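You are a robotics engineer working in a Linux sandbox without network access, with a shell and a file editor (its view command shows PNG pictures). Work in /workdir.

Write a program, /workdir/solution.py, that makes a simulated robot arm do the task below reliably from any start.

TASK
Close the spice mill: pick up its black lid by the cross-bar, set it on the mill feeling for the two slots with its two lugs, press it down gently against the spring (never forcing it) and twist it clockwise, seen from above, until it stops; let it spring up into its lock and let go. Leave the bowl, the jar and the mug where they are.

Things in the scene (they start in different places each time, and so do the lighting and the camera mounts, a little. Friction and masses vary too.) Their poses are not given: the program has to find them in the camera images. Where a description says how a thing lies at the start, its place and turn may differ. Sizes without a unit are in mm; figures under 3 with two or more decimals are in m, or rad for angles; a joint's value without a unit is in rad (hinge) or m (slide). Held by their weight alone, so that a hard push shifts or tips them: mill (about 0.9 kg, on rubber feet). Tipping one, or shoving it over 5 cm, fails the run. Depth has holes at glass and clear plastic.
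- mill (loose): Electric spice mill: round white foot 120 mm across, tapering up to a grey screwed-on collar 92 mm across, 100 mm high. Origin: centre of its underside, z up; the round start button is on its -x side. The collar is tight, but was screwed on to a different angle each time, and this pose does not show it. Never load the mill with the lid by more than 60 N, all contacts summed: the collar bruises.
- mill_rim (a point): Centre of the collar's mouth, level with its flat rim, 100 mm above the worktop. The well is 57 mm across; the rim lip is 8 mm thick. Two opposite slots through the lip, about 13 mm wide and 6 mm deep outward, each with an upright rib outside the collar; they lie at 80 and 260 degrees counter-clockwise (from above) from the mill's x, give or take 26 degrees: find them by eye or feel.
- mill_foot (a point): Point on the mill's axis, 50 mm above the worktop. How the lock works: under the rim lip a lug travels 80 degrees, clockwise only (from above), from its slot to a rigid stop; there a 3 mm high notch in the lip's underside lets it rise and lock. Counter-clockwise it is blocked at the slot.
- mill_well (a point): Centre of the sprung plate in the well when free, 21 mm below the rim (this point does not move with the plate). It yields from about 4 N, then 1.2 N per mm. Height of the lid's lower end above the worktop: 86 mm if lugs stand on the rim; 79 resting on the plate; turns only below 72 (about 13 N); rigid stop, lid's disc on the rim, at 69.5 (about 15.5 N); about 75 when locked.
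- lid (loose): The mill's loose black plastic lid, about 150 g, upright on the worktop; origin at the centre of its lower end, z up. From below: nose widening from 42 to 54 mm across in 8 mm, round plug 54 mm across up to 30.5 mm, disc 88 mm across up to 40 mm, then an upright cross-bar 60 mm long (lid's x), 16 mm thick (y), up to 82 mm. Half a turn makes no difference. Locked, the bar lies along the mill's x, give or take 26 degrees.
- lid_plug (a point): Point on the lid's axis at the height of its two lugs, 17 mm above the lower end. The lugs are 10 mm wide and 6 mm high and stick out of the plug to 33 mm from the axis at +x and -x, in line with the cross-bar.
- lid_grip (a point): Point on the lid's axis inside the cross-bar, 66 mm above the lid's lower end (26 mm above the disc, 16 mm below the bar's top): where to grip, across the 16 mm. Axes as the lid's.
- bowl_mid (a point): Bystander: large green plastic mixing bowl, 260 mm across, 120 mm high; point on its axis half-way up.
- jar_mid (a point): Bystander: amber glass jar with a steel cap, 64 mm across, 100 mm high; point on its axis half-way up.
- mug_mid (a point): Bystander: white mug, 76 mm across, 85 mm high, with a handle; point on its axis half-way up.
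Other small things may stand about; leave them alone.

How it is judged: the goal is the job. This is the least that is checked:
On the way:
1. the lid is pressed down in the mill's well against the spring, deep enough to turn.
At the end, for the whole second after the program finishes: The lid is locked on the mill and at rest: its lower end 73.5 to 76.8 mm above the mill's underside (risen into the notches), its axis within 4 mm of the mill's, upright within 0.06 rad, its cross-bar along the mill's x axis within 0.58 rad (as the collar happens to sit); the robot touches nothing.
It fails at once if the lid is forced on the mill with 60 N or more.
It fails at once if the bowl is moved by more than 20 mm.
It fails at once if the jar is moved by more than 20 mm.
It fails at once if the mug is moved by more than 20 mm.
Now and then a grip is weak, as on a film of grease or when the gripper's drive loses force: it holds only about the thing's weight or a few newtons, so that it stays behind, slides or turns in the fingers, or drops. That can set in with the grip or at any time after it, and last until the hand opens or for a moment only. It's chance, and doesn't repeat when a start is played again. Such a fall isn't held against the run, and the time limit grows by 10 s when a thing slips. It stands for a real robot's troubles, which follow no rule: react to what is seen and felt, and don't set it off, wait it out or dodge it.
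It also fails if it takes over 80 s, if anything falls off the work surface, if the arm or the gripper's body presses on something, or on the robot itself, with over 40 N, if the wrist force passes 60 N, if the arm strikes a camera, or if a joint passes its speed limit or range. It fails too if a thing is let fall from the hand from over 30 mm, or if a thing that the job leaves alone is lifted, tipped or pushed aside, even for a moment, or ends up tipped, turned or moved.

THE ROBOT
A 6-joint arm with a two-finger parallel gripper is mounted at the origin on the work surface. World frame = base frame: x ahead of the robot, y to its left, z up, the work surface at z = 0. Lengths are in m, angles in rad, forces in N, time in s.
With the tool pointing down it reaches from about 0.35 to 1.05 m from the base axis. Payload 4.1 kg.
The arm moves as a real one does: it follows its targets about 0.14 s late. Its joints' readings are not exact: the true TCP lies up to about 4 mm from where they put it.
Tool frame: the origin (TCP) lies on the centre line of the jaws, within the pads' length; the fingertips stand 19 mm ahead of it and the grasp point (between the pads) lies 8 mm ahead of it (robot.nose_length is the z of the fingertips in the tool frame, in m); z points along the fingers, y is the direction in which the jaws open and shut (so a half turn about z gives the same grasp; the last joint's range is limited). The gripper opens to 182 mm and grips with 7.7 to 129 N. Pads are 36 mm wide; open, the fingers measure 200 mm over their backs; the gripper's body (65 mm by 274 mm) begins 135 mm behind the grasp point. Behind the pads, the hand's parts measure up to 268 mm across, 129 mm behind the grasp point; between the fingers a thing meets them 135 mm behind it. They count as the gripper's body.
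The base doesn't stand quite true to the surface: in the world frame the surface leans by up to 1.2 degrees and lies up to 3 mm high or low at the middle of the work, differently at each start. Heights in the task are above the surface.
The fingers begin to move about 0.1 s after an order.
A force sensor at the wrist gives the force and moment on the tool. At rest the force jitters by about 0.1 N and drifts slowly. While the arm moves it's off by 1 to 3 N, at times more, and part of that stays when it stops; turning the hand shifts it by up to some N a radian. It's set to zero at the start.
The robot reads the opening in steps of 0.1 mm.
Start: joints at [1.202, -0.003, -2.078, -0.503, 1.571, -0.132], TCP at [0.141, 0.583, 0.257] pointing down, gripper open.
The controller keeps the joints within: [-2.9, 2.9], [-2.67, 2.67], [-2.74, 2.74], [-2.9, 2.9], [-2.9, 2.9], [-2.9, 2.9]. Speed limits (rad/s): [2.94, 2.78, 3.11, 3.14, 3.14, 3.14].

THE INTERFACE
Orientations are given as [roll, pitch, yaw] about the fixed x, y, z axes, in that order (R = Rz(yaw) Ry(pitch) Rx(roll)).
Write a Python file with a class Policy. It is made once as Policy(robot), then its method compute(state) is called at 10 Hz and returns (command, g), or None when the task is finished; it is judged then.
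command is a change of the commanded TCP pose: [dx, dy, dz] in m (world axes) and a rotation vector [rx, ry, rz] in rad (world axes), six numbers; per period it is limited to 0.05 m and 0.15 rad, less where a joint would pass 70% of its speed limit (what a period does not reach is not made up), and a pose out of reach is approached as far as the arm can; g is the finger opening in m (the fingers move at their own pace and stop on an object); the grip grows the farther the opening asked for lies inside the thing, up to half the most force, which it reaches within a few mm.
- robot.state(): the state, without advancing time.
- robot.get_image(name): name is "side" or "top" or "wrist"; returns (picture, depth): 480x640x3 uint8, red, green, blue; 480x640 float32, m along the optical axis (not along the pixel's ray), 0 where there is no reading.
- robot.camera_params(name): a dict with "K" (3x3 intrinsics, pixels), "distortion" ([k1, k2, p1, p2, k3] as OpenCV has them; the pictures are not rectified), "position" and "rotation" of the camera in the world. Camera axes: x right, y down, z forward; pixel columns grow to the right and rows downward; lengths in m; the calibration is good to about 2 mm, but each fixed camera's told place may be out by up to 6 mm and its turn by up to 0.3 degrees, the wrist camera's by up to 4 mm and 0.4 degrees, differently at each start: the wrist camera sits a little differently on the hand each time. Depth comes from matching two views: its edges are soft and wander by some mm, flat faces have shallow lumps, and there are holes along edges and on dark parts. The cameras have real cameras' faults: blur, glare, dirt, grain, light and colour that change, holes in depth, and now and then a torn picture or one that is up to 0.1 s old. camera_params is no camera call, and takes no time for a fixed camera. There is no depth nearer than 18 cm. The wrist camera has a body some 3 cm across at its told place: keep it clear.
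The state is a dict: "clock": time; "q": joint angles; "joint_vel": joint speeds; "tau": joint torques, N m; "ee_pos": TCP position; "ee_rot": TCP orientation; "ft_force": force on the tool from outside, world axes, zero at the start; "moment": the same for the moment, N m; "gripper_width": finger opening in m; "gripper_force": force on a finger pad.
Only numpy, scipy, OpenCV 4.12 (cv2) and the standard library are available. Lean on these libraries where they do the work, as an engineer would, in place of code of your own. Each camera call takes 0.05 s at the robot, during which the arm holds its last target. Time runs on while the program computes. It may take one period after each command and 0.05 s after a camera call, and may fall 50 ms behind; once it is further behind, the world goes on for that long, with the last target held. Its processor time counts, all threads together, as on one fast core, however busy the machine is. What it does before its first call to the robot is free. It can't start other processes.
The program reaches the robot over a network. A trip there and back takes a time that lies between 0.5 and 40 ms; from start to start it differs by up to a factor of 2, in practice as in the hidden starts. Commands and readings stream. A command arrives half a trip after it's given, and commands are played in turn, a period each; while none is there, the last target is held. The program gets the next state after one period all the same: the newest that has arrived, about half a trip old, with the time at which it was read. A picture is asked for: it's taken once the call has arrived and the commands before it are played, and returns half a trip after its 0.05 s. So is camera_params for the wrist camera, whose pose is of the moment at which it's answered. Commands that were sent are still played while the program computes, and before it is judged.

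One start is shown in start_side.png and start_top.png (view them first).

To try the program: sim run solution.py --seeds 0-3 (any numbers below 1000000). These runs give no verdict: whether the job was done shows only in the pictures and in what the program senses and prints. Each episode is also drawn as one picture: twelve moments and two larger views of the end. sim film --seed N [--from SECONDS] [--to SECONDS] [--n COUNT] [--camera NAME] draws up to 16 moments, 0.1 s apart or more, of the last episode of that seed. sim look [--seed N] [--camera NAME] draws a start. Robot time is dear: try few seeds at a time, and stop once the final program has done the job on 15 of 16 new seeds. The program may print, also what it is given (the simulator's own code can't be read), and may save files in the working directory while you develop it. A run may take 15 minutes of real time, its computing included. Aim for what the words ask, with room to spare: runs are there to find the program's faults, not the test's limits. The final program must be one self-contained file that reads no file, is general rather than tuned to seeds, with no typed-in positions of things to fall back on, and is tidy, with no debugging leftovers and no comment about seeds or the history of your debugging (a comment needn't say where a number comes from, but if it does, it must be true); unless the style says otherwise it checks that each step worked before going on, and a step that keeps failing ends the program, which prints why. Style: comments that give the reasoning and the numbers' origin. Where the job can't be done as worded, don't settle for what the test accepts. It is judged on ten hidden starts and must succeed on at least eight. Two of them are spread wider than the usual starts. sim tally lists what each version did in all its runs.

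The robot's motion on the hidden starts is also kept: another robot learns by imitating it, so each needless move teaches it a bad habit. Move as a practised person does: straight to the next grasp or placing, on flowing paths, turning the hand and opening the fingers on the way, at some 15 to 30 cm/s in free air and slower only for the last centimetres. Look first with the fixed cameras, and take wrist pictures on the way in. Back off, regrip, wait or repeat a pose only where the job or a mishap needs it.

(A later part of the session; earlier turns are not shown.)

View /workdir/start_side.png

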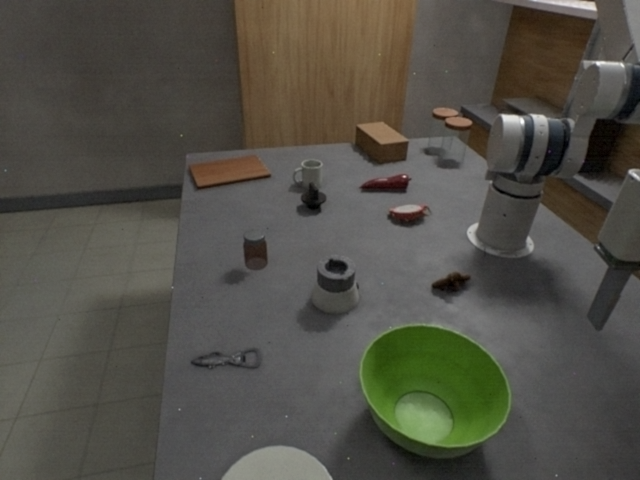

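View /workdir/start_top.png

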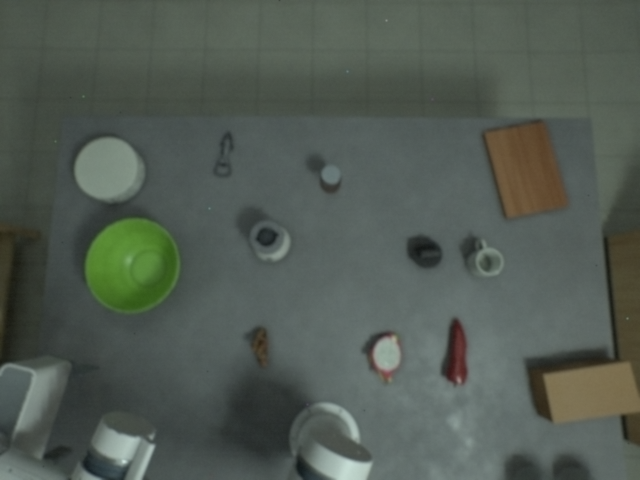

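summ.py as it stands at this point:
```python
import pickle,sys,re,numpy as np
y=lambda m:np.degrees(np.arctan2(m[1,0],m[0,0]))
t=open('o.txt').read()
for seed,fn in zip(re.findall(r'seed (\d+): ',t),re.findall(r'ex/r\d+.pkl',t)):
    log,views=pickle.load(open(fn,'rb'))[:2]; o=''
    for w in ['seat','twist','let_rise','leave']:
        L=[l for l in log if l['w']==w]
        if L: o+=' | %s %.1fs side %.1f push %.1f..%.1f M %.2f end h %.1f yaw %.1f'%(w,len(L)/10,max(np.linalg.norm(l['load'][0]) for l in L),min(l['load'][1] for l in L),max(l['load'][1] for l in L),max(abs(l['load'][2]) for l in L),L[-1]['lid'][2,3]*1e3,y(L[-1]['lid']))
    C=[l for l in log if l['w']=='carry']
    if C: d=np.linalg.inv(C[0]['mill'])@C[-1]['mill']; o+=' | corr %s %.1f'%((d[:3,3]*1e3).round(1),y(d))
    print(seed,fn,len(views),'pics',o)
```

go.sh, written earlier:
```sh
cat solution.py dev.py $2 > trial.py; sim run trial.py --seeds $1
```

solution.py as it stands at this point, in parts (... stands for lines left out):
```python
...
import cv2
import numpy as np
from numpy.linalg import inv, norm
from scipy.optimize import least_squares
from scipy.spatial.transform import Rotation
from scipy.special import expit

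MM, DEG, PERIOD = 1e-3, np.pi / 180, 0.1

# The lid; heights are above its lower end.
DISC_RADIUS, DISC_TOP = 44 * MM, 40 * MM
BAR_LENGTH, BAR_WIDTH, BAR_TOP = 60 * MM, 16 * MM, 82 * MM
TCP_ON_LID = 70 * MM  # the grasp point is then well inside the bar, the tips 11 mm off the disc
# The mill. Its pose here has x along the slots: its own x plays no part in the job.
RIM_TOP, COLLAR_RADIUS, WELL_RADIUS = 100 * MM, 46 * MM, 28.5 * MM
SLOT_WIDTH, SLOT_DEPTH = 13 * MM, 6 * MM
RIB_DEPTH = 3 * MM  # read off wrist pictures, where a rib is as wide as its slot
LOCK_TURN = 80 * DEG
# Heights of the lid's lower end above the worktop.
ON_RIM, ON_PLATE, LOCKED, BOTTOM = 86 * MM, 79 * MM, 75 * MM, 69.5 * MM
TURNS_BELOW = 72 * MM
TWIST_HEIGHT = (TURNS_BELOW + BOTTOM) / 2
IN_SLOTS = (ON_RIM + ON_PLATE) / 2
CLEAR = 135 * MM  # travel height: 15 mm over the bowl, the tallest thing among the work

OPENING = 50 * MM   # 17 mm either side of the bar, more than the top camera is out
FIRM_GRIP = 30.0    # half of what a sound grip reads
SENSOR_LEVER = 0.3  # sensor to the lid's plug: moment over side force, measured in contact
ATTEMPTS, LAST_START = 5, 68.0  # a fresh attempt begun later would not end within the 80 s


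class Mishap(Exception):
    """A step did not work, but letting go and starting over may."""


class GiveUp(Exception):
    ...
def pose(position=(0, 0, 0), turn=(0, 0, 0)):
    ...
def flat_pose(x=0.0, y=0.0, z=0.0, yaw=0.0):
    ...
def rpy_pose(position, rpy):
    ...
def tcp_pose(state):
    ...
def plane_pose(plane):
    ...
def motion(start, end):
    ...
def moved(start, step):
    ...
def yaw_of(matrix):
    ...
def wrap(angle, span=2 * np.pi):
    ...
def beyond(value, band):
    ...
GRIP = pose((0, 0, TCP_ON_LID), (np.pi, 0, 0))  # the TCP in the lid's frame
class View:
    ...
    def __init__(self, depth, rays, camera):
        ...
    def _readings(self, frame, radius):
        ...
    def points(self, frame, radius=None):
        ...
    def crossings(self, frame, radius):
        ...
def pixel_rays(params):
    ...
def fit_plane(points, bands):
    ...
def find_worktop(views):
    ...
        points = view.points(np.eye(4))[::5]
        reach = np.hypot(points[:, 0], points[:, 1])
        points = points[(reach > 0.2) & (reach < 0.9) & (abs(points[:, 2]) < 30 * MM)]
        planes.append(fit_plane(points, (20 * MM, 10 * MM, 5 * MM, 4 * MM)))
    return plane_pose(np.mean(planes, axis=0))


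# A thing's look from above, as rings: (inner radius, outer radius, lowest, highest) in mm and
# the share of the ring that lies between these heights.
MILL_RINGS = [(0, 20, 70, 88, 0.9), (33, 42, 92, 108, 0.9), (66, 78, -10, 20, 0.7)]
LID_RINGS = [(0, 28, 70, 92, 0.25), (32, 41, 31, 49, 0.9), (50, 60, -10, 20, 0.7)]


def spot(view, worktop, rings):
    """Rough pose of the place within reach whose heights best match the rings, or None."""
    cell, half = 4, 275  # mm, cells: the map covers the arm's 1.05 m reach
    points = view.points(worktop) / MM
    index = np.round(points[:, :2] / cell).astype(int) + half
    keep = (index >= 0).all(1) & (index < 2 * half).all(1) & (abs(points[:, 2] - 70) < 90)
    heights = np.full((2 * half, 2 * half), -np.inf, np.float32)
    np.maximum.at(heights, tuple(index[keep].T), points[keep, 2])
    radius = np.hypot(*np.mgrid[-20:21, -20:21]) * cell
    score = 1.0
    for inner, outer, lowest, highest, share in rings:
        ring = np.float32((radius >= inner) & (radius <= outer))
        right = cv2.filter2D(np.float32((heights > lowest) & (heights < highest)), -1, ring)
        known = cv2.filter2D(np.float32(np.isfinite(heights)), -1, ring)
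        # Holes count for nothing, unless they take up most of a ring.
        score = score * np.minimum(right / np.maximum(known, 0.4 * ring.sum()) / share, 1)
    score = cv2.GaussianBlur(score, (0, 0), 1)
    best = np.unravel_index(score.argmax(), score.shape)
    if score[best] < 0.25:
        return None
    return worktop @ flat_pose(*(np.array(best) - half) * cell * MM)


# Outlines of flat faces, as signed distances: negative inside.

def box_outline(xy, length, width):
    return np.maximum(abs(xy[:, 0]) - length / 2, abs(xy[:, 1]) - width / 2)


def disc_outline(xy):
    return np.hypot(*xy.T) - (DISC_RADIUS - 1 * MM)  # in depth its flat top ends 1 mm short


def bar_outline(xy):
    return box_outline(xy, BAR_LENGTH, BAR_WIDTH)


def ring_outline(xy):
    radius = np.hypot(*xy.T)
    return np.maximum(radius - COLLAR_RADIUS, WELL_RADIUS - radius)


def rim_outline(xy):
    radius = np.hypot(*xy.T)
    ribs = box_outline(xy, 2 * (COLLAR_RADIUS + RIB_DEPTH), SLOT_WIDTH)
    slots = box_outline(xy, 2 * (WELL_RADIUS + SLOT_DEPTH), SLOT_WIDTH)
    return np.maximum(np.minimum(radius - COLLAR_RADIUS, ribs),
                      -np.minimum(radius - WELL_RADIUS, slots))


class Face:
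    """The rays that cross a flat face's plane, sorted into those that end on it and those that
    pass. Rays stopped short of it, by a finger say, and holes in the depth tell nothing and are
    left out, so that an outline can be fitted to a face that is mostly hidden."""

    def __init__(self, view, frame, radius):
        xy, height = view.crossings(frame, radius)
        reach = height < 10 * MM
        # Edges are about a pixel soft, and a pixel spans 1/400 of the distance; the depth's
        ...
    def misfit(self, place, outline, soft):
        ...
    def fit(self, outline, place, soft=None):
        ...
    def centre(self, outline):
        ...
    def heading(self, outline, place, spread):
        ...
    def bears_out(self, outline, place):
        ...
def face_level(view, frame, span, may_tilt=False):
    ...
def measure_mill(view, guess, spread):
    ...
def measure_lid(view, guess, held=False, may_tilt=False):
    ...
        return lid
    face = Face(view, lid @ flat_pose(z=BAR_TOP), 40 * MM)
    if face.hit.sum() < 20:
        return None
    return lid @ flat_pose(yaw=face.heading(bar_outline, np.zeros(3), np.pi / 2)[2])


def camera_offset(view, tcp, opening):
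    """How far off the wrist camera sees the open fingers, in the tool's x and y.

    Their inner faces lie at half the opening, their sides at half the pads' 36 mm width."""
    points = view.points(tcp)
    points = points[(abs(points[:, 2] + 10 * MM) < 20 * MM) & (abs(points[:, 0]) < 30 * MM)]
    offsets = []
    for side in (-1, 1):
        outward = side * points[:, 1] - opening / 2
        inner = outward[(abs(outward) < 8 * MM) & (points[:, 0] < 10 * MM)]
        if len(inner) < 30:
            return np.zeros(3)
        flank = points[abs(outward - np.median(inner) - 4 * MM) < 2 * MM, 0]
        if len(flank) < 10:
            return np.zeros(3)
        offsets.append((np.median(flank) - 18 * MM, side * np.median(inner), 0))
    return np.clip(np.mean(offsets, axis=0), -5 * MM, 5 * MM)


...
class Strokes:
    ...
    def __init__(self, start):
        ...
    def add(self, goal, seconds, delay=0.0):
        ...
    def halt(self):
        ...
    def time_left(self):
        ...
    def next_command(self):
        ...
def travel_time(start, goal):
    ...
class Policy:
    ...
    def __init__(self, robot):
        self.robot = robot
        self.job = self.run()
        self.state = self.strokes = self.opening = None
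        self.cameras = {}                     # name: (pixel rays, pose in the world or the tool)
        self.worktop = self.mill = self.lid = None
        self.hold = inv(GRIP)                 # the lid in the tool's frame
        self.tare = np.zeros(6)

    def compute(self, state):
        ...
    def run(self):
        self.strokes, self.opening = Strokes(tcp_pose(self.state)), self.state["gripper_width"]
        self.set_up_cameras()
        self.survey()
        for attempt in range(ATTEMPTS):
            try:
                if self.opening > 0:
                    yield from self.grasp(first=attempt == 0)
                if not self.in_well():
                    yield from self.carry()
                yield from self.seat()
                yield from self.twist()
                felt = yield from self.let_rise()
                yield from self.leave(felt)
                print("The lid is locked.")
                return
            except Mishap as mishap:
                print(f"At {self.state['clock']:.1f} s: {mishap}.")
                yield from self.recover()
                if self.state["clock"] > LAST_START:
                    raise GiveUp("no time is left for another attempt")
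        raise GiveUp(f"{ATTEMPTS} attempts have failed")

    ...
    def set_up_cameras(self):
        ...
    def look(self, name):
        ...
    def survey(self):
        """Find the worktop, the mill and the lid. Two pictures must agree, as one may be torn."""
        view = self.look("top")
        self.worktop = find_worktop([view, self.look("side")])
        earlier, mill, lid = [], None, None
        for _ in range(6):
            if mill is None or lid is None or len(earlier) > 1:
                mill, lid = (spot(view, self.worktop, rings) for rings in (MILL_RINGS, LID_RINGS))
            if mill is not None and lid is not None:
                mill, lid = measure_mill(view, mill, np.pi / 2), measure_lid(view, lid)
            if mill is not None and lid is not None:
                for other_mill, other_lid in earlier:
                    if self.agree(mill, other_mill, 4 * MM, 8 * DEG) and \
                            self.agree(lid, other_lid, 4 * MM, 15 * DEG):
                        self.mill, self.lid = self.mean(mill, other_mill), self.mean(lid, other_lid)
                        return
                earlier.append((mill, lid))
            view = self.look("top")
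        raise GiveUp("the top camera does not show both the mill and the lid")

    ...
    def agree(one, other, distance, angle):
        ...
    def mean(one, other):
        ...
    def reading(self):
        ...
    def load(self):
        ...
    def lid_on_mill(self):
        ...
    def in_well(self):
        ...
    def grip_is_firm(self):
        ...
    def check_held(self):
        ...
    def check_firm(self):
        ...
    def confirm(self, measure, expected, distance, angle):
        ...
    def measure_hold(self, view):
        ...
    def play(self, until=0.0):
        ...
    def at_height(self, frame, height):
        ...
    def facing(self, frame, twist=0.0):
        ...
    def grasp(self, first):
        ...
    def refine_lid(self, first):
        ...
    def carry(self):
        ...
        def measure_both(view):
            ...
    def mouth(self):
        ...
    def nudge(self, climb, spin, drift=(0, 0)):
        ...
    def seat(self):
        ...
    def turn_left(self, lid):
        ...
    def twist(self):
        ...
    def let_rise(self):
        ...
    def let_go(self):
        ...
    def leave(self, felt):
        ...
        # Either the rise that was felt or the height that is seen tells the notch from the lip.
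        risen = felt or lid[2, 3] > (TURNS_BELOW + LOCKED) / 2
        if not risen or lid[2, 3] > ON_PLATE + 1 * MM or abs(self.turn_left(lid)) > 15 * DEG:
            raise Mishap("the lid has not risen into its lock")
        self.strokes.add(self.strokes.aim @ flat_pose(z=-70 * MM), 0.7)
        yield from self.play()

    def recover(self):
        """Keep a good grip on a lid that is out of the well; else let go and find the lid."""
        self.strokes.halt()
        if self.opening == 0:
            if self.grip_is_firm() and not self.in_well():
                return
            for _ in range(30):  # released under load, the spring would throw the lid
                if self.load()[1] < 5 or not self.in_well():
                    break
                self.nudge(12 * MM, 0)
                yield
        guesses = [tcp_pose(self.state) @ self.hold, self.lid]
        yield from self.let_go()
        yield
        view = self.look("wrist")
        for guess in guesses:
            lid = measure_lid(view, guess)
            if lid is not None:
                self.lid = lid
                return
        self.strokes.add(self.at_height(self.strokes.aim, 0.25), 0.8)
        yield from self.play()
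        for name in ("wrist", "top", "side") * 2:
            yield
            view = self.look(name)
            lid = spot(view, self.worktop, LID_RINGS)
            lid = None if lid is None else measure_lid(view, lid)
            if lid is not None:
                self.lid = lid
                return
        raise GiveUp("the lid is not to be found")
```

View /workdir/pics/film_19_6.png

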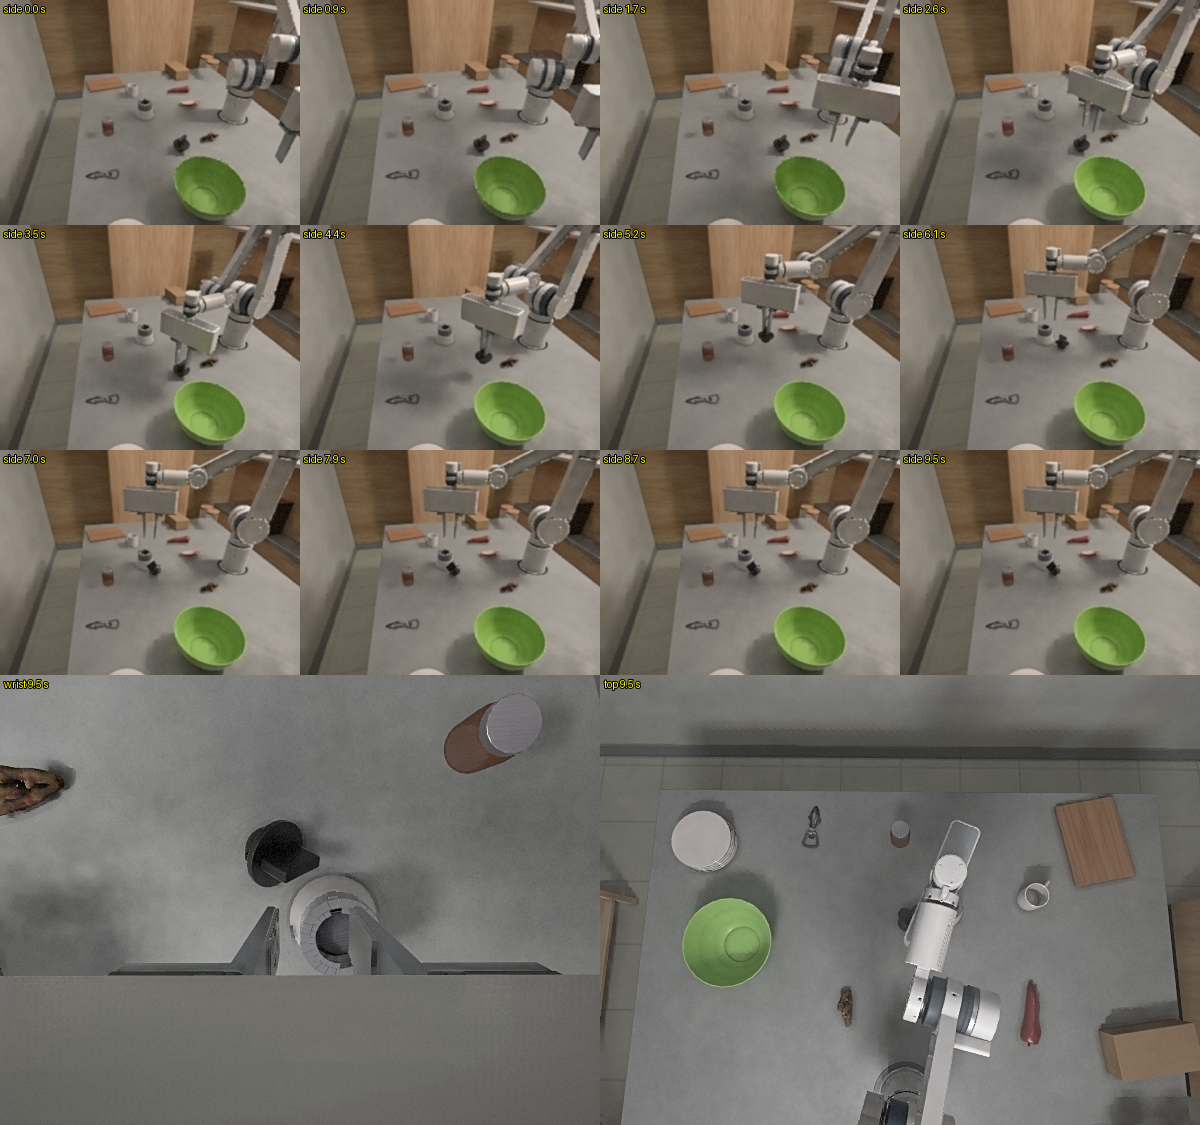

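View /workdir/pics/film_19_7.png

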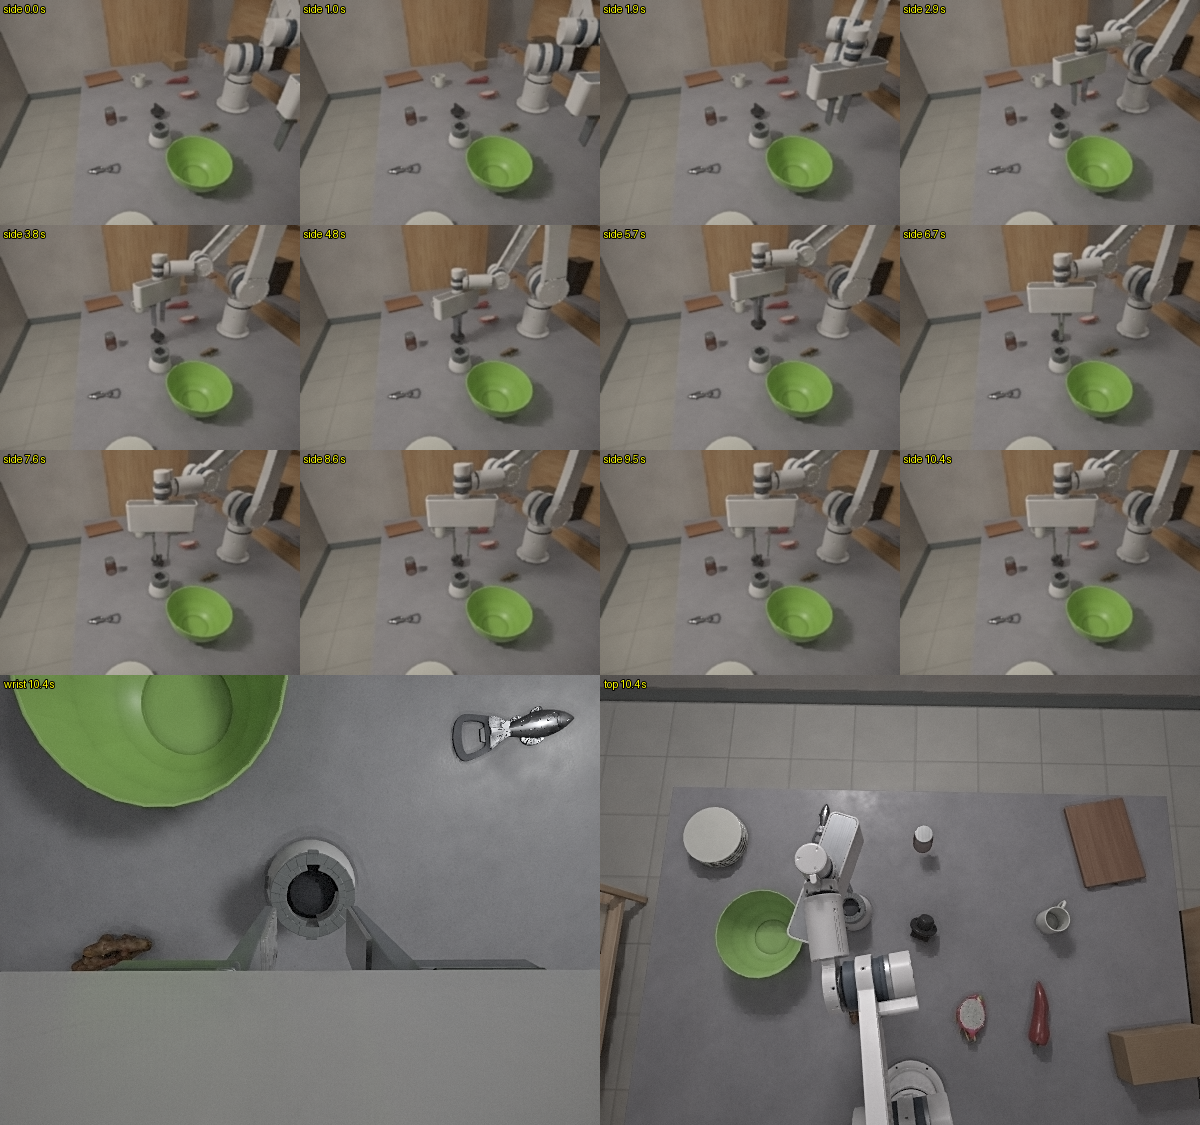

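```bash
cd /workdir; python3 - <<'E'
exec(open('ed.py').read())
rep('''DISC_RADIUS, DISC_TOP = 44 * MM, 40 * MM
''','''NOSE_RADIUS, PLUG_RADIUS, NOSE_TOP = 21 * MM, 27 * MM, 8 * MM
DISC_RADIUS, DISC_BOTTOM, DISC_TOP = 44 * MM, 30.5 * MM, 40 * MM
DISC_MID = (DISC_BOTTOM + DISC_TOP) / 2
''')
rep('''# The mill. Its''','''# Fallen over, it rests on the disc's edge and either the nose or the bar's long upper edge.
# Its axis is then this far from upright (53 and 131 degrees), its disc's centre about this high.
ON_NOSE = np.arctan2(DISC_BOTTOM, DISC_RADIUS - NOSE_RADIUS)
ON_BAR = np.arctan2(BAR_TOP - DISC_TOP, BAR_WIDTH / 2 - DISC_RADIUS)
FALLEN_MID = 38 * MM
# The mill. Its''')
rep("ATTEMPTS, LAST_START = 5, 68.0 ","ATTEMPTS, LAST_START = 6, 68.0 ")
rep('''def wrap(''','''def tilt_of(matrix):
    return np.arccos(np.clip(matrix[2, 2], -1, 1))


def wrap(''')
between("# A thing's look from above","# Outlines of flat",'''# A thing's look from above, as rings: (inner radius, outer radius, lowest, highest) in mm and
# the share of the ring that lies between these heights.
MILL_RINGS = [(0, 20, 70, 88, 0.9), (33, 42, 92, 108, 0.9), (66, 78, -10, 20, 0.7)]
LID_RINGS = [(0, 28, 70, 92, 0.25), (32, 41, 31, 49, 0.9), (50, 60, -10, 20, 0.7)]


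class HeightMap:
    """The highest point in each cell of the worktop, or -inf where nothing was seen.
    Points and results are in the worktop's frame."""

    CELL, HALF = 4 * MM, 275  # the map covers the arm's 1.05 m reach
    TOP = 0.19                # higher than the lid on the mill; above that is only the robot

    def __init__(self, points):
        points = points[(points[:, 2] > -20 * MM) & (points[:, 2] < self.TOP)]
        self.heights = np.full((2 * self.HALF,) * 2, -np.inf, np.float32)
        np.maximum.at(self.heights, self.cells(points), points[:, 2])
        self.xy = (np.mgrid[:2 * self.HALF, :2 * self.HALF].transpose(1, 2, 0) - self.HALF) * self.CELL

    def cells(self, points):
        index = np.round(points[..., :2] / self.CELL).astype(int) + self.HALF
        return tuple(np.clip(index, 0, 2 * self.HALF - 1).T)

    def spot(self, rings):
        """The place whose heights best match the rings, or None."""
        radius = np.hypot(*np.mgrid[-20:21, -20:21]) * self.CELL / MM
        heights, score = self.heights / MM, 1.0
        for inner, outer, lowest, highest, share in rings:
            ring = np.float32((radius >= inner) & (radius <= outer))
            right = cv2.filter2D(np.float32((heights > lowest) & (heights < highest)), -1, ring)
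            known = cv2.filter2D(np.float32(np.isfinite(heights)), -1, ring)
            # Holes count for nothing, unless they take up most of a ring.
            score = score * np.minimum(right / np.maximum(known, 0.4 * ring.sum()) / share, 1)
        score = cv2.GaussianBlur(score, (0, 0), 1).ravel()
        return self.xy.reshape(-1, 2)[score.argmax()] if score.max() > 0.25 else None

    def erase(self, place, radius):
        self.heights[norm(self.xy - place[:2], axis=2) < radius] = 0

    def newcomer(self, points, near):
        """The densest lid-sized clump of points that stand out above the map, or None."""
        # The map is widened by 12 mm, as two cameras may disagree by that much.
        floor = np.maximum(cv2.dilate(self.heights, np.ones((7, 7))), 0) + 10 * MM
        points = points[(points[:, 2] > floor[self.cells(points)]) & (points[:, 2] < self.TOP) &
                        (norm(points[:, :2] - near[:2], axis=1) < 0.35)]
        covered = np.zeros_like(floor)
        covered[self.cells(points)] = 1
        covered = cv2.boxFilter(covered, -1, (21, 21), normalize=False).ravel()
        if covered.max() < 60:  # cells: a sixth of the disc
            return None
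        return points[norm(points[:, :2] - self.xy.reshape(-1, 2)[covered.argmax()], axis=1) < 70 * MM]

    def room(self):
        """Each cell's distance from anything that is not bare worktop."""
        closed = cv2.morphologyEx(self.heights, cv2.MORPH_CLOSE, np.ones((7, 7)))
        return cv2.distanceTransform(np.uint8(abs(closed) < 12 * MM), cv2.DIST_L2, 5) * self.CELL


''')
rep('''def camera_offset(''','''def lid_distance(points):
    """Roughly the signed distance of points, given in the lid's frame, from its surface."""
    radius, z = np.hypot(points[:, 0], points[:, 1]), points[:, 2]
    plug = np.maximum(radius - np.interp(z, (0, NOSE_TOP), (NOSE_RADIUS, PLUG_RADIUS)),
                      np.maximum(-z, z - DISC_TOP))
    disc = np.maximum(radius - DISC_RADIUS, np.maximum(DISC_BOTTOM - z, z - DISC_TOP))
    bar = np.maximum(bar_outline(points), np.maximum(DISC_BOTTOM - z, z - BAR_TOP))
    return np.minimum(np.minimum(plug, disc), bar)


def fit_lid(points):
    """The pose of a lid lying any way up, or None: the best fit from each way it can rest."""
    points = points[::len(points) // 250 + 1].astype(float)

    def placed(x):
        return pose(x[:3], x[3:]) @ flat_pose(z=-DISC_MID)

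    def misfit(x):
        return lid_distance((points - x[:3]) @ cv2.Rodrigues(x[3:])[0] + (0, 0, DISC_MID))

    centre = np.r_[points[:, :2].mean(0), max(FALLEN_MID, points[:, 2].max() - 50 * MM)]
    starts = [(0, 0, roll * DEG) for roll in (0, 60, 120)]
    starts += [(bearing * DEG, tilt, roll * DEG) for bearing in range(0, 360, 45)
               for tilt, roll in ((ON_NOSE, 0), (ON_NOSE, 90), (ON_BAR, 90))]
    fits = [least_squares(misfit, np.r_[centre, Rotation.from_euler("ZYZ", start).as_rotvec()],
                          x_scale=[MM] * 3 + [2 * DEG] * 3, loss="soft_l1", f_scale=2 * MM,
                          max_nfev=20, ftol=1e-3) for start in starts]
    best = min(fits, key=lambda fit: fit.cost)
    return placed(best.x) if np.mean(abs(best.fun) < 3 * MM) > 0.75 else None


def camera_offset(''')
rep('''        self.worktop = self.mill = self.lid = None
''','''        self.worktop = self.mill = self.lid = None
        self.scenery = None                   # height map of everything but the lid
''')
between("        for attempt in range(ATTEMPTS)","                if not self.in_well():\n                    yield from self.carry",'''        for attempt in range(ATTEMPTS):
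            try:
                if attempt:
                    yield from self.recover()
                if self.opening > 0:
                    yield from self.grasp(first=attempt == 0)
''')
rep('''                yield from self.recover()
                if self.state["clock"] > LAST''','''                if self.state["clock"] > LAST''')
rep('''                mill, lid = (spot(view, self.worktop, rings) for rings in (MILL_RINGS, LID_RINGS))
''','''                self.scenery = HeightMap(view.points(self.worktop))
                mill, lid = (None if place is None else self.worktop @ flat_pose(*place)
                             for place in map(self.scenery.spot, (MILL_RINGS, LID_RINGS)))
''')
rep('''self.mean(lid, other_lid)
''','''self.mean(lid, other_lid)
                        self.scenery.erase((inv(self.worktop) @ lid)[:3, 3], DISC_RADIUS + 15 * MM)
''')
between("    def recover(",None,'''    # ------------------------------------------------------------ after a mishap

    def recover(self):
        """Keep a good grip on a lid that is out of the well; else let go and find the lid."""
        self.strokes.halt()
        if self.opening == 0:
            if self.grip_is_firm() and not self.in_well():
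                return
            for _ in range(30):  # released under load, the spring would throw the lid
                if self.load()[1] < 5 or not self.in_well():
                    break
                self.nudge(12 * MM, 0)
                yield
        guesses = [tcp_pose(self.state) @ self.hold, self.lid]
        yield from self.let_go()
        yield
        # Mostly it is still between the fingers, or where it was gripped.
        view = self.look("wrist")
        for guess in guesses:
            lid = measure_lid(view, guess)
            if lid is not None:
                self.lid = lid
                return
        for _ in range(4):
            lid = yield from self.find_fallen()
            if tilt_of(lid) < 30 * DEG:
                # The fit is good to a few degrees; a lid caught askew in the well leans more.
                level = flat_pose(*lid[:3, 3], yaw_of(lid))
                self.lid = self.worktop @ (level if tilt_of(lid) < 8 * DEG else lid)
                return
            yield from self.turn_up(lid)
        raise GiveUp("the lid will not stand up")

    def find_fallen(self):
        """The lid's pose on the worktop, from a wrist picture taken above it once it lies still."""
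        self.strokes.add(self.at_height(self.strokes.aim, LOOKOUT), 0.8)
        yield from self.play()
        here = (inv(self.worktop) @ self.strokes.aim)[:3, 3]
        earlier = None
        for _ in range(8):
            yield
            for name in ("wrist", "side", "top"):
                view = self.look(name)
                points = view.points(self.worktop)
                clump = self.scenery.newcomer(points, here)
                if clump is not None:
                    break
            else:
                continue
            # The wrist camera sees best what lies straight below it, clear of the fingers.
            centre = self.worktop @ flat_pose(*clump[:, :2].mean(0))
            below = inv(self.worktop) @ self.strokes.aim @ self.cameras["wrist"][1]
            if name != "wrist" or norm(below[:2, 3] - clump[:, :2].mean(0)) > 80 * MM:
                goal = flat_pose(*clump[:, :2].mean(0), LOOKOUT, yaw_of(self.strokes.aim))
                goal = self.facing(self.worktop @ goal) @ pose((-70 * MM, 0, 0), (np.pi, 0, 0))
                self.strokes.add(goal, travel_time(self.strokes.aim, goal) + 0.1)
                yield from self.play()
                yield
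                continue
            lid = fit_lid(clump)
            if lid is not None and earlier is not None:
                apart = inv(earlier) @ lid
                if norm(apart[:3, 3]) < 5 * MM and tilt_of(apart) < 6 * DEG:
                    return lid
            earlier = lid
        raise GiveUp("the lid is not to be found at rest")

    def turn_up(self, lid):
        """Grip a fallen lid across its disc and set it down, in the open, one rest nearer to
        upright: from bar to nose, or from nose to standing. The hand leans by half of the turn
        before and by half after, at most 45 degrees, so that its body passes over things."""
        tilt, centre = tilt_of(lid), (lid @ flat_pose(z=DISC_MID))[:3, 3]
        turn = tilt - (ON_NOSE if tilt > 80 * DEG else 0)
        bearing = np.arctan2(lid[1, 2], lid[0, 2])
        hinge = np.array([np.sin(bearing), -np.cos(bearing), 0])  # turning about it raises the bar
        room = self.scenery.room()
        fingers = centre + np.outer((-1, 1), hinge) * (DISC_RADIUS + 12 * MM)
        if turn > 90 * DEG or room[self.scenery.cells(fingers)].min() < 8 * MM:
            raise GiveUp("the lid has fallen where the fingers cannot get round it")
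        # The nearest place with room for the open fingers, well within the arm's reach.
        places = self.scenery.xy[(room > 0.11) & (abs(norm(self.scenery.xy, axis=2) - 0.6) < 0.17)]
        if not len(places):
            raise GiveUp("there is no free place to stand the lid")
        place = places[norm(places - centre[:2], axis=1).argmin()]
        upright = inv(self.worktop) @ self.facing(self.worktop @ flat_pose(*centre, bearing))

        def hand(position, lean):
            grip = flat_pose(yaw=yaw_of(upright)) @ pose((0, 0, 8 * MM), (np.pi, 0, 0))
            return self.worktop @ pose(position, hinge * lean) @ grip

        pick, drop = hand(centre, -turn / 2), hand((*place, FALLEN_MID), turn / 2)
        self.opening = 2 * DISC_RADIUS + 16 * MM
        above = self.at_height(pick, CLEAR + 30 * MM)
        seconds = travel_time(self.strokes.aim, above)
        self.strokes.add(above, seconds)
        self.strokes.add(pick, 1.3, delay=seconds - 0.2)
        yield from self.play_guarded(15)
        if norm(motion(self.strokes.aim, pick)[:3]) > 8 * MM:
            return  # the fingers met something: look again
        self.opening = 2 * DISC_RADIUS - 20 * MM
        for _ in range(5):
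            yield
        if self.state["gripper_force"] > FIRM_GRIP:
            lifted, above = (self.at_height(each, CLEAR + 30 * MM) for each in (pick, drop))
            seconds = travel_time(lifted, above)
            self.strokes.add(lifted, 0.8)
            self.strokes.add(above, seconds, delay=0.4)
            self.strokes.add(drop, 1.4, delay=0.4 + seconds - 0.3)
            yield from self.play_guarded(8)
        self.opening = 2 * DISC_RADIUS + 16 * MM
        for _ in range(4):
            yield
        # Draw the fingers out, and bring the hand upright once they are clear.
        raised = self.at_height(self.strokes.aim, LOOKOUT)
        level = flat_pose(*(inv(self.worktop) @ raised)[:3, 3], yaw_of(upright))
        self.strokes.add(raised, 1.1)
        self.strokes.add(self.worktop @ level @ pose(turn=(np.pi, 0, 0)), 0.9, delay=0.5)
        yield from self.play()

    def play_guarded(self, limit):
        """Play the strokes out, unless the hand is pushed upward by more than the limit."""
        tare = self.state["ft_force"][2]
        for _ in self.play():
            if self.state["ft_force"][2] - tare > limit:
                self.strokes.halt()
                return
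            yield
''')
rep("\nOPENING =","LOOKOUT = 0.24    # height of the TCP from which the wrist camera looks for a fallen lid\n\nOPENING =")
rep('''            centre = self.worktop @ flat_pose(*clump[:, :2].mean(0))
''','')
save()
E
cat > t7.py <<'E'
from solution import *
import pickle,sys,time
np.set_printoptions(precision=1,suppress=True,linewidth=200)
for fn in sys.argv[1:]:
    log,views,W,M,PP=pickle.load(open(fn,'rb'))
    V=[(v[1],View(v[2][1],pixel_rays(PP[v[1]]),v[3])) for v in views]
    S=HeightMap(V[0][1].points(W)); S.erase((inv(W)@views[3][5])[:3,3],.059)
    for (n,v),w in list(zip(V,views))[4:]:
        t=time.time();c=S.newcomer(v.points(W),log[-1]['st']['ee_pos'])
        if c is None: print(n,None); continue
        l=fit_lid(c); print(round(w[0],1),n,len(c),c.mean(0)*1e3,None if l is None else ((l@flat_pose(z=DISC_MID))[:3,3]*1e3,round(tilt_of(l)/DEG),round(np.arctan2(l[1,2],l[0,2])/DEG)),round(time.time()-t,2))
    cv2.imwrite('a.png',cv2.resize(np.uint8(np.clip(S.room()*2000,0,255))[::-1,::-1][:300],None,fx=2,fy=2))
E
python3 t7.py ex/r11789.pkl ex/r11790.pkl
```

View /workdir/a.png

```text
6.1 wrist 4223 [479.7 -17.7  60.4] (array([475.4, -21.2,  42.1]), 52, -115) 0.18
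7.0 wrist 4108 [531.4 -16.9  62.4] (array([527.4, -16.1,  42. ]), 53, -52) 0.17
7.3 top 141 [541.1  18.1  45.5] None 0.14
7.5 side 463 [530.2  -2.6  51.4] None 0.14
7.7 wrist 3980 [531.5 -17.1  62.7] (array([527.4, -15.9,  42. ]), 53, -52) 0.16
7.9 top 117 [544.3  17.4  43.4] (array([538.7,  18.8,  15.8]), 42, -173) 0.15
8.2 side 352 [533.9  -7.3  49.7] None 0.15
7.0 wrist 1630 [385.9 357.7 118. ] None 0.18
7.9 wrist 1247 [381.7 362.6 118.1] None 0.19
8.2 top 617 [498.7 -27.8  50.4] (array([500. , -28.5,  33.8]), 128, 159) 0.13
8.4 side 521 [502.6 -11.1  41.8] None 0.16
8.6 wrist 1285 [381.3 363.  118. ] None 0.18
8.8 top 567 [499.  -25.7  51.3] None 0.14
9.0 side 506 [501.9 -13.1  44.3] None 0.15
```

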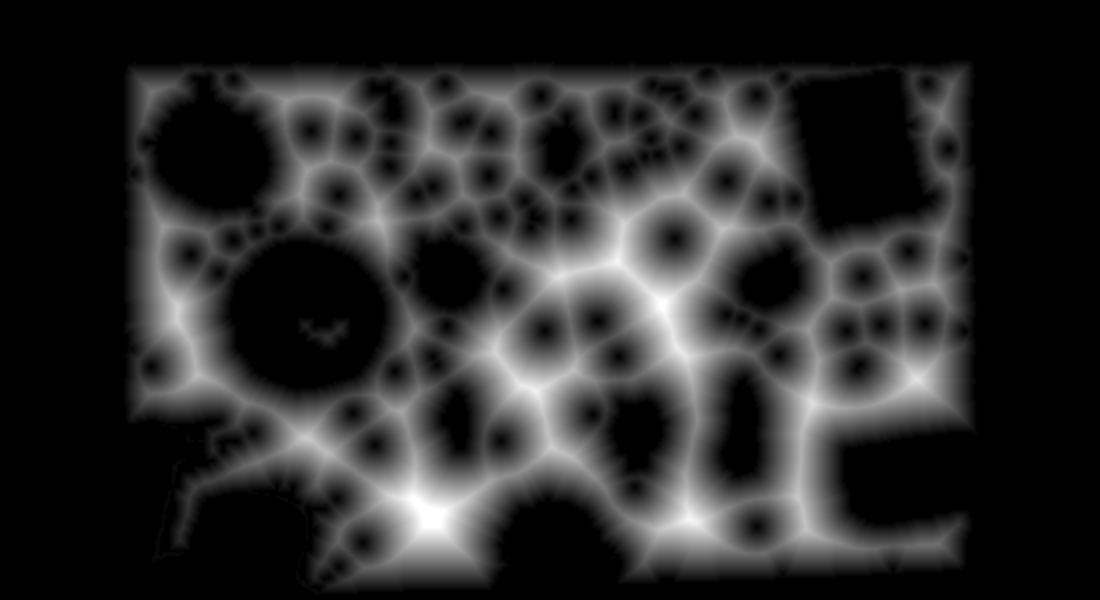

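```bash
cd /workdir; python3 - <<'E'
exec(open('ed.py').read())
between("    def newcomer(","# Outlines of flat",'''    def solid(self):
        """The heights with holes closed and stray readings removed."""
        return cv2.morphologyEx(cv2.medianBlur(self.heights, 3), cv2.MORPH_CLOSE, np.ones((7, 7)))

    def room(self):
        """Each cell's distance from anything that is not bare worktop."""
        bare = cv2.medianBlur(np.uint8(abs(self.solid()) < 14 * MM), 3)
        return cv2.distanceTransform(bare, cv2.DIST_L2, 5) * self.CELL

    def newcomer(self, points, near):
        """The densest lid-sized clump of points where the worktop was bare, or None."""
        # The map is widened by 12 mm, as two cameras may disagree by that much.
        floor = np.maximum(cv2.dilate(self.solid(), np.ones((7, 7))), 0)
        points = points[(points[:, 2] > floor[self.cells(points)] + 10 * MM) &
                        (points[:, 2] < BAR_TOP + 15 * MM) &
                        (norm(points[:, :2] - near[:2], axis=1) < 0.35)]
        covered = np.zeros_like(floor)
        covered[self.cells(points)] = 1
        covered = cv2.boxFilter(covered * (floor < 14 * MM), -1, (21, 21), normalize=False)
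        if covered.max() < 60:  # cells: a sixth of the disc
            return None
        centre = self.xy.reshape(-1, 2)[covered.argmax()]
        return points[norm(points[:, :2] - centre, axis=1) < 70 * MM]


''')
between("        guesses = [tcp_pose","        for _ in range(4):\n            lid = yield from self.find_fallen",'''        in_hand = tcp_pose(self.state) @ self.hold
        yield from self.let_go()
        yield
        # Mostly it is still between the fingers, or where it was gripped.
        view = self.look("wrist")
        lid = measure_lid(view, in_hand)
        if lid is None:
            lid = measure_lid(view, self.lid)
        if lid is None:
            self.strokes.add(self.at_height(self.strokes.aim, LOOKOUT), 0.8)
            yield from self.play()
            yield
            # It may have dropped onto the mill, and hang askew in the well.
            lid = measure_lid(self.look("wrist"), self.mill @ flat_pose(z=IN_SLOTS), may_tilt=True)
        self.lid = lid if lid is not None else (yield from self.stand_up())

    def stand_up(self):
        """Find a lid that has fallen on the worktop and, if need be, set it upright."""
''')
between("            if tilt_of(lid) < 30 * DEG:","            yield from self.turn_up",'''            if tilt_of(lid) < 15 * DEG:
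                return self.worktop @ flat_pose(*lid[:3, 3], yaw_of(lid))
''')
rep('''        self.strokes.add(self.at_height(self.strokes.aim, LOOKOUT), 0.8)
        yield from self.play()
        here =''','''        here =''')
between("        pick, drop = hand(","        self.opening = 2 * DISC_RADIUS + 16 * MM\n        for _ in range(4)",'''        # Set down at the height it was seen at, which carries the camera's error with it.
        height = centre[2] if abs(centre[2] - FALLEN_MID) < 8 * MM else FALLEN_MID
        pick, drop = hand(centre, -turn / 2), hand((*place, height + 1 * MM), turn / 2)
        self.opening = 2 * DISC_RADIUS + 16 * MM
        above = self.at_height(pick, CLEAR + 30 * MM)
        seconds = travel_time(self.strokes.aim, above)
        self.strokes.add(above, seconds)
        self.strokes.add(pick, 1.4, delay=seconds - 0.2)
        if (yield from self.play_guarded(10)):
            self.opening = 2 * DISC_RADIUS - 20 * MM
            for _ in range(5):
                yield
        if self.state["gripper_force"] > FIRM_GRIP:
            lifted, above = (self.at_height(each, CLEAR + 30 * MM) for each in (pick, drop))
            seconds = travel_time(lifted, above)
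            self.strokes.add(lifted, 0.8)
            self.strokes.add(above, seconds, delay=0.4)
            self.strokes.add(drop, 1.4, delay=0.4 + seconds - 0.3)
            yield from self.play_guarded(8)
            yield
''')
rep('''        """Play the strokes out, unless the hand is pushed upward by more than the limit."""''','''        """Play the strokes out; stop and return False if the hand is pushed up harder than this."""''')
rep('''                self.strokes.halt()
                return
            yield
''','''                self.strokes.halt()
                return False
            yield
        return True
''')
save()
E
python3 t7.py ex/r11789.pkl ex/r11790.pkl; cat >> inj_drop.py <<'E'
    def turn_up(s,l):
        print('t %.1f turn_up'%s.state['clock'],((l@flat_pose(z=DISC_MID))[:3,3]*1e3).round(),round(tilt_of(l)/DEG),round(np.arctan2(l[1,2],l[0,2])/DEG))
        yield from super().turn_up(l)
E
bash go.sh 6-7 inj_drop.py | tee o.txt; python3 summ.py
```

```text
6.1 wrist 4246 [479.6 -17.6  59.5] (array([475.3, -21.2,  42.1]), 53, -115) 0.17
7.0 wrist 4113 [531.5 -16.9  62.2] (array([527.4, -15.9,  41.9]), 54, -52) 0.16
7.3 top 148 [541.6  18.4  44. ] None 0.16
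7.5 side 484 [529.7  -2.4  49.3] None 0.15
7.7 wrist 3993 [531.6 -17.1  62.5] (array([527.2, -16.1,  42. ]), 53, -52) 0.16
7.9 top 126 [545.7  17.5  41.3] (array([535.7,  15.4,  17.2]), 38, 174) 0.15
8.2 side 373 [533.3  -7.2  46.5] None 0.14
wrist None
wrist None
8.2 top 632 [498.5 -28.4  49.5] None 0.15
8.4 side 523 [502.2 -11.7  41.3] None 0.15
wrist None
8.8 top 584 [498.6 -26.5  50.3] None 0.15
9.0 side 502 [502.1 -13.2  43.5] None 0.15
seed 6: ran (20.42 s, 0.53 s of it while the program computed)
  peaks (forces smoothed over 0.04 s; joint_speed as a share of its limit): {'wrist_N': 23.31, 'joint_speed': 0.33}
  printed:
    At 5.6 s: the lid has slipped out of the hand.
    felt True hold [ 2.  0. 66.] tilt 0.0
    seen [-0.9  0.1 76.7] -81.3
    The lid is locked.
    ex/r14206.pkl
seed 7: stopped at 25.07 s: the force at the wrist passed 60 N (25.07 s, 1.7 s of it while the program computed)
  peaks (forces smoothed over 0.04 s; joint_speed as a share of its limit): {'wrist_N': 79.89, 'joint_speed': 0.7}
  printed:
    At 6.7 s: the lid has slipped out of the hand.
    t 10.6 turn_up [507. -27.  40.] 131 163
    t 16.9 turn_up [506. -22.  41.] 130 165
    t 22.8 turn_up [506. -16.  41.] 130 168
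seed 6 drawn, picture: /workdir/pics/film_21_6.png
seed 7 drawn, picture: /workdir/pics/film_21_7.png
2 run
6 ex/r14206.pkl 14 pics  | seat 2.3s side 3.4 push -0.7..11.7 M 0.04 end h 67.6 yaw 0.1 | twist 2.4s side 3.3 push 12.7..24.5 M 0.28 end h 71.7 yaw -81.4 | let_rise 1.2s side 9.8 push 10.0..15.6 M 0.39 end h 75.1 yaw -82.9 | leave 0.9s side 5.3 push -0.1..9.0 M 0.14 end h 135.8 yaw -82.7 | corr [-3.2  3.5 -1.9] 5.2
```

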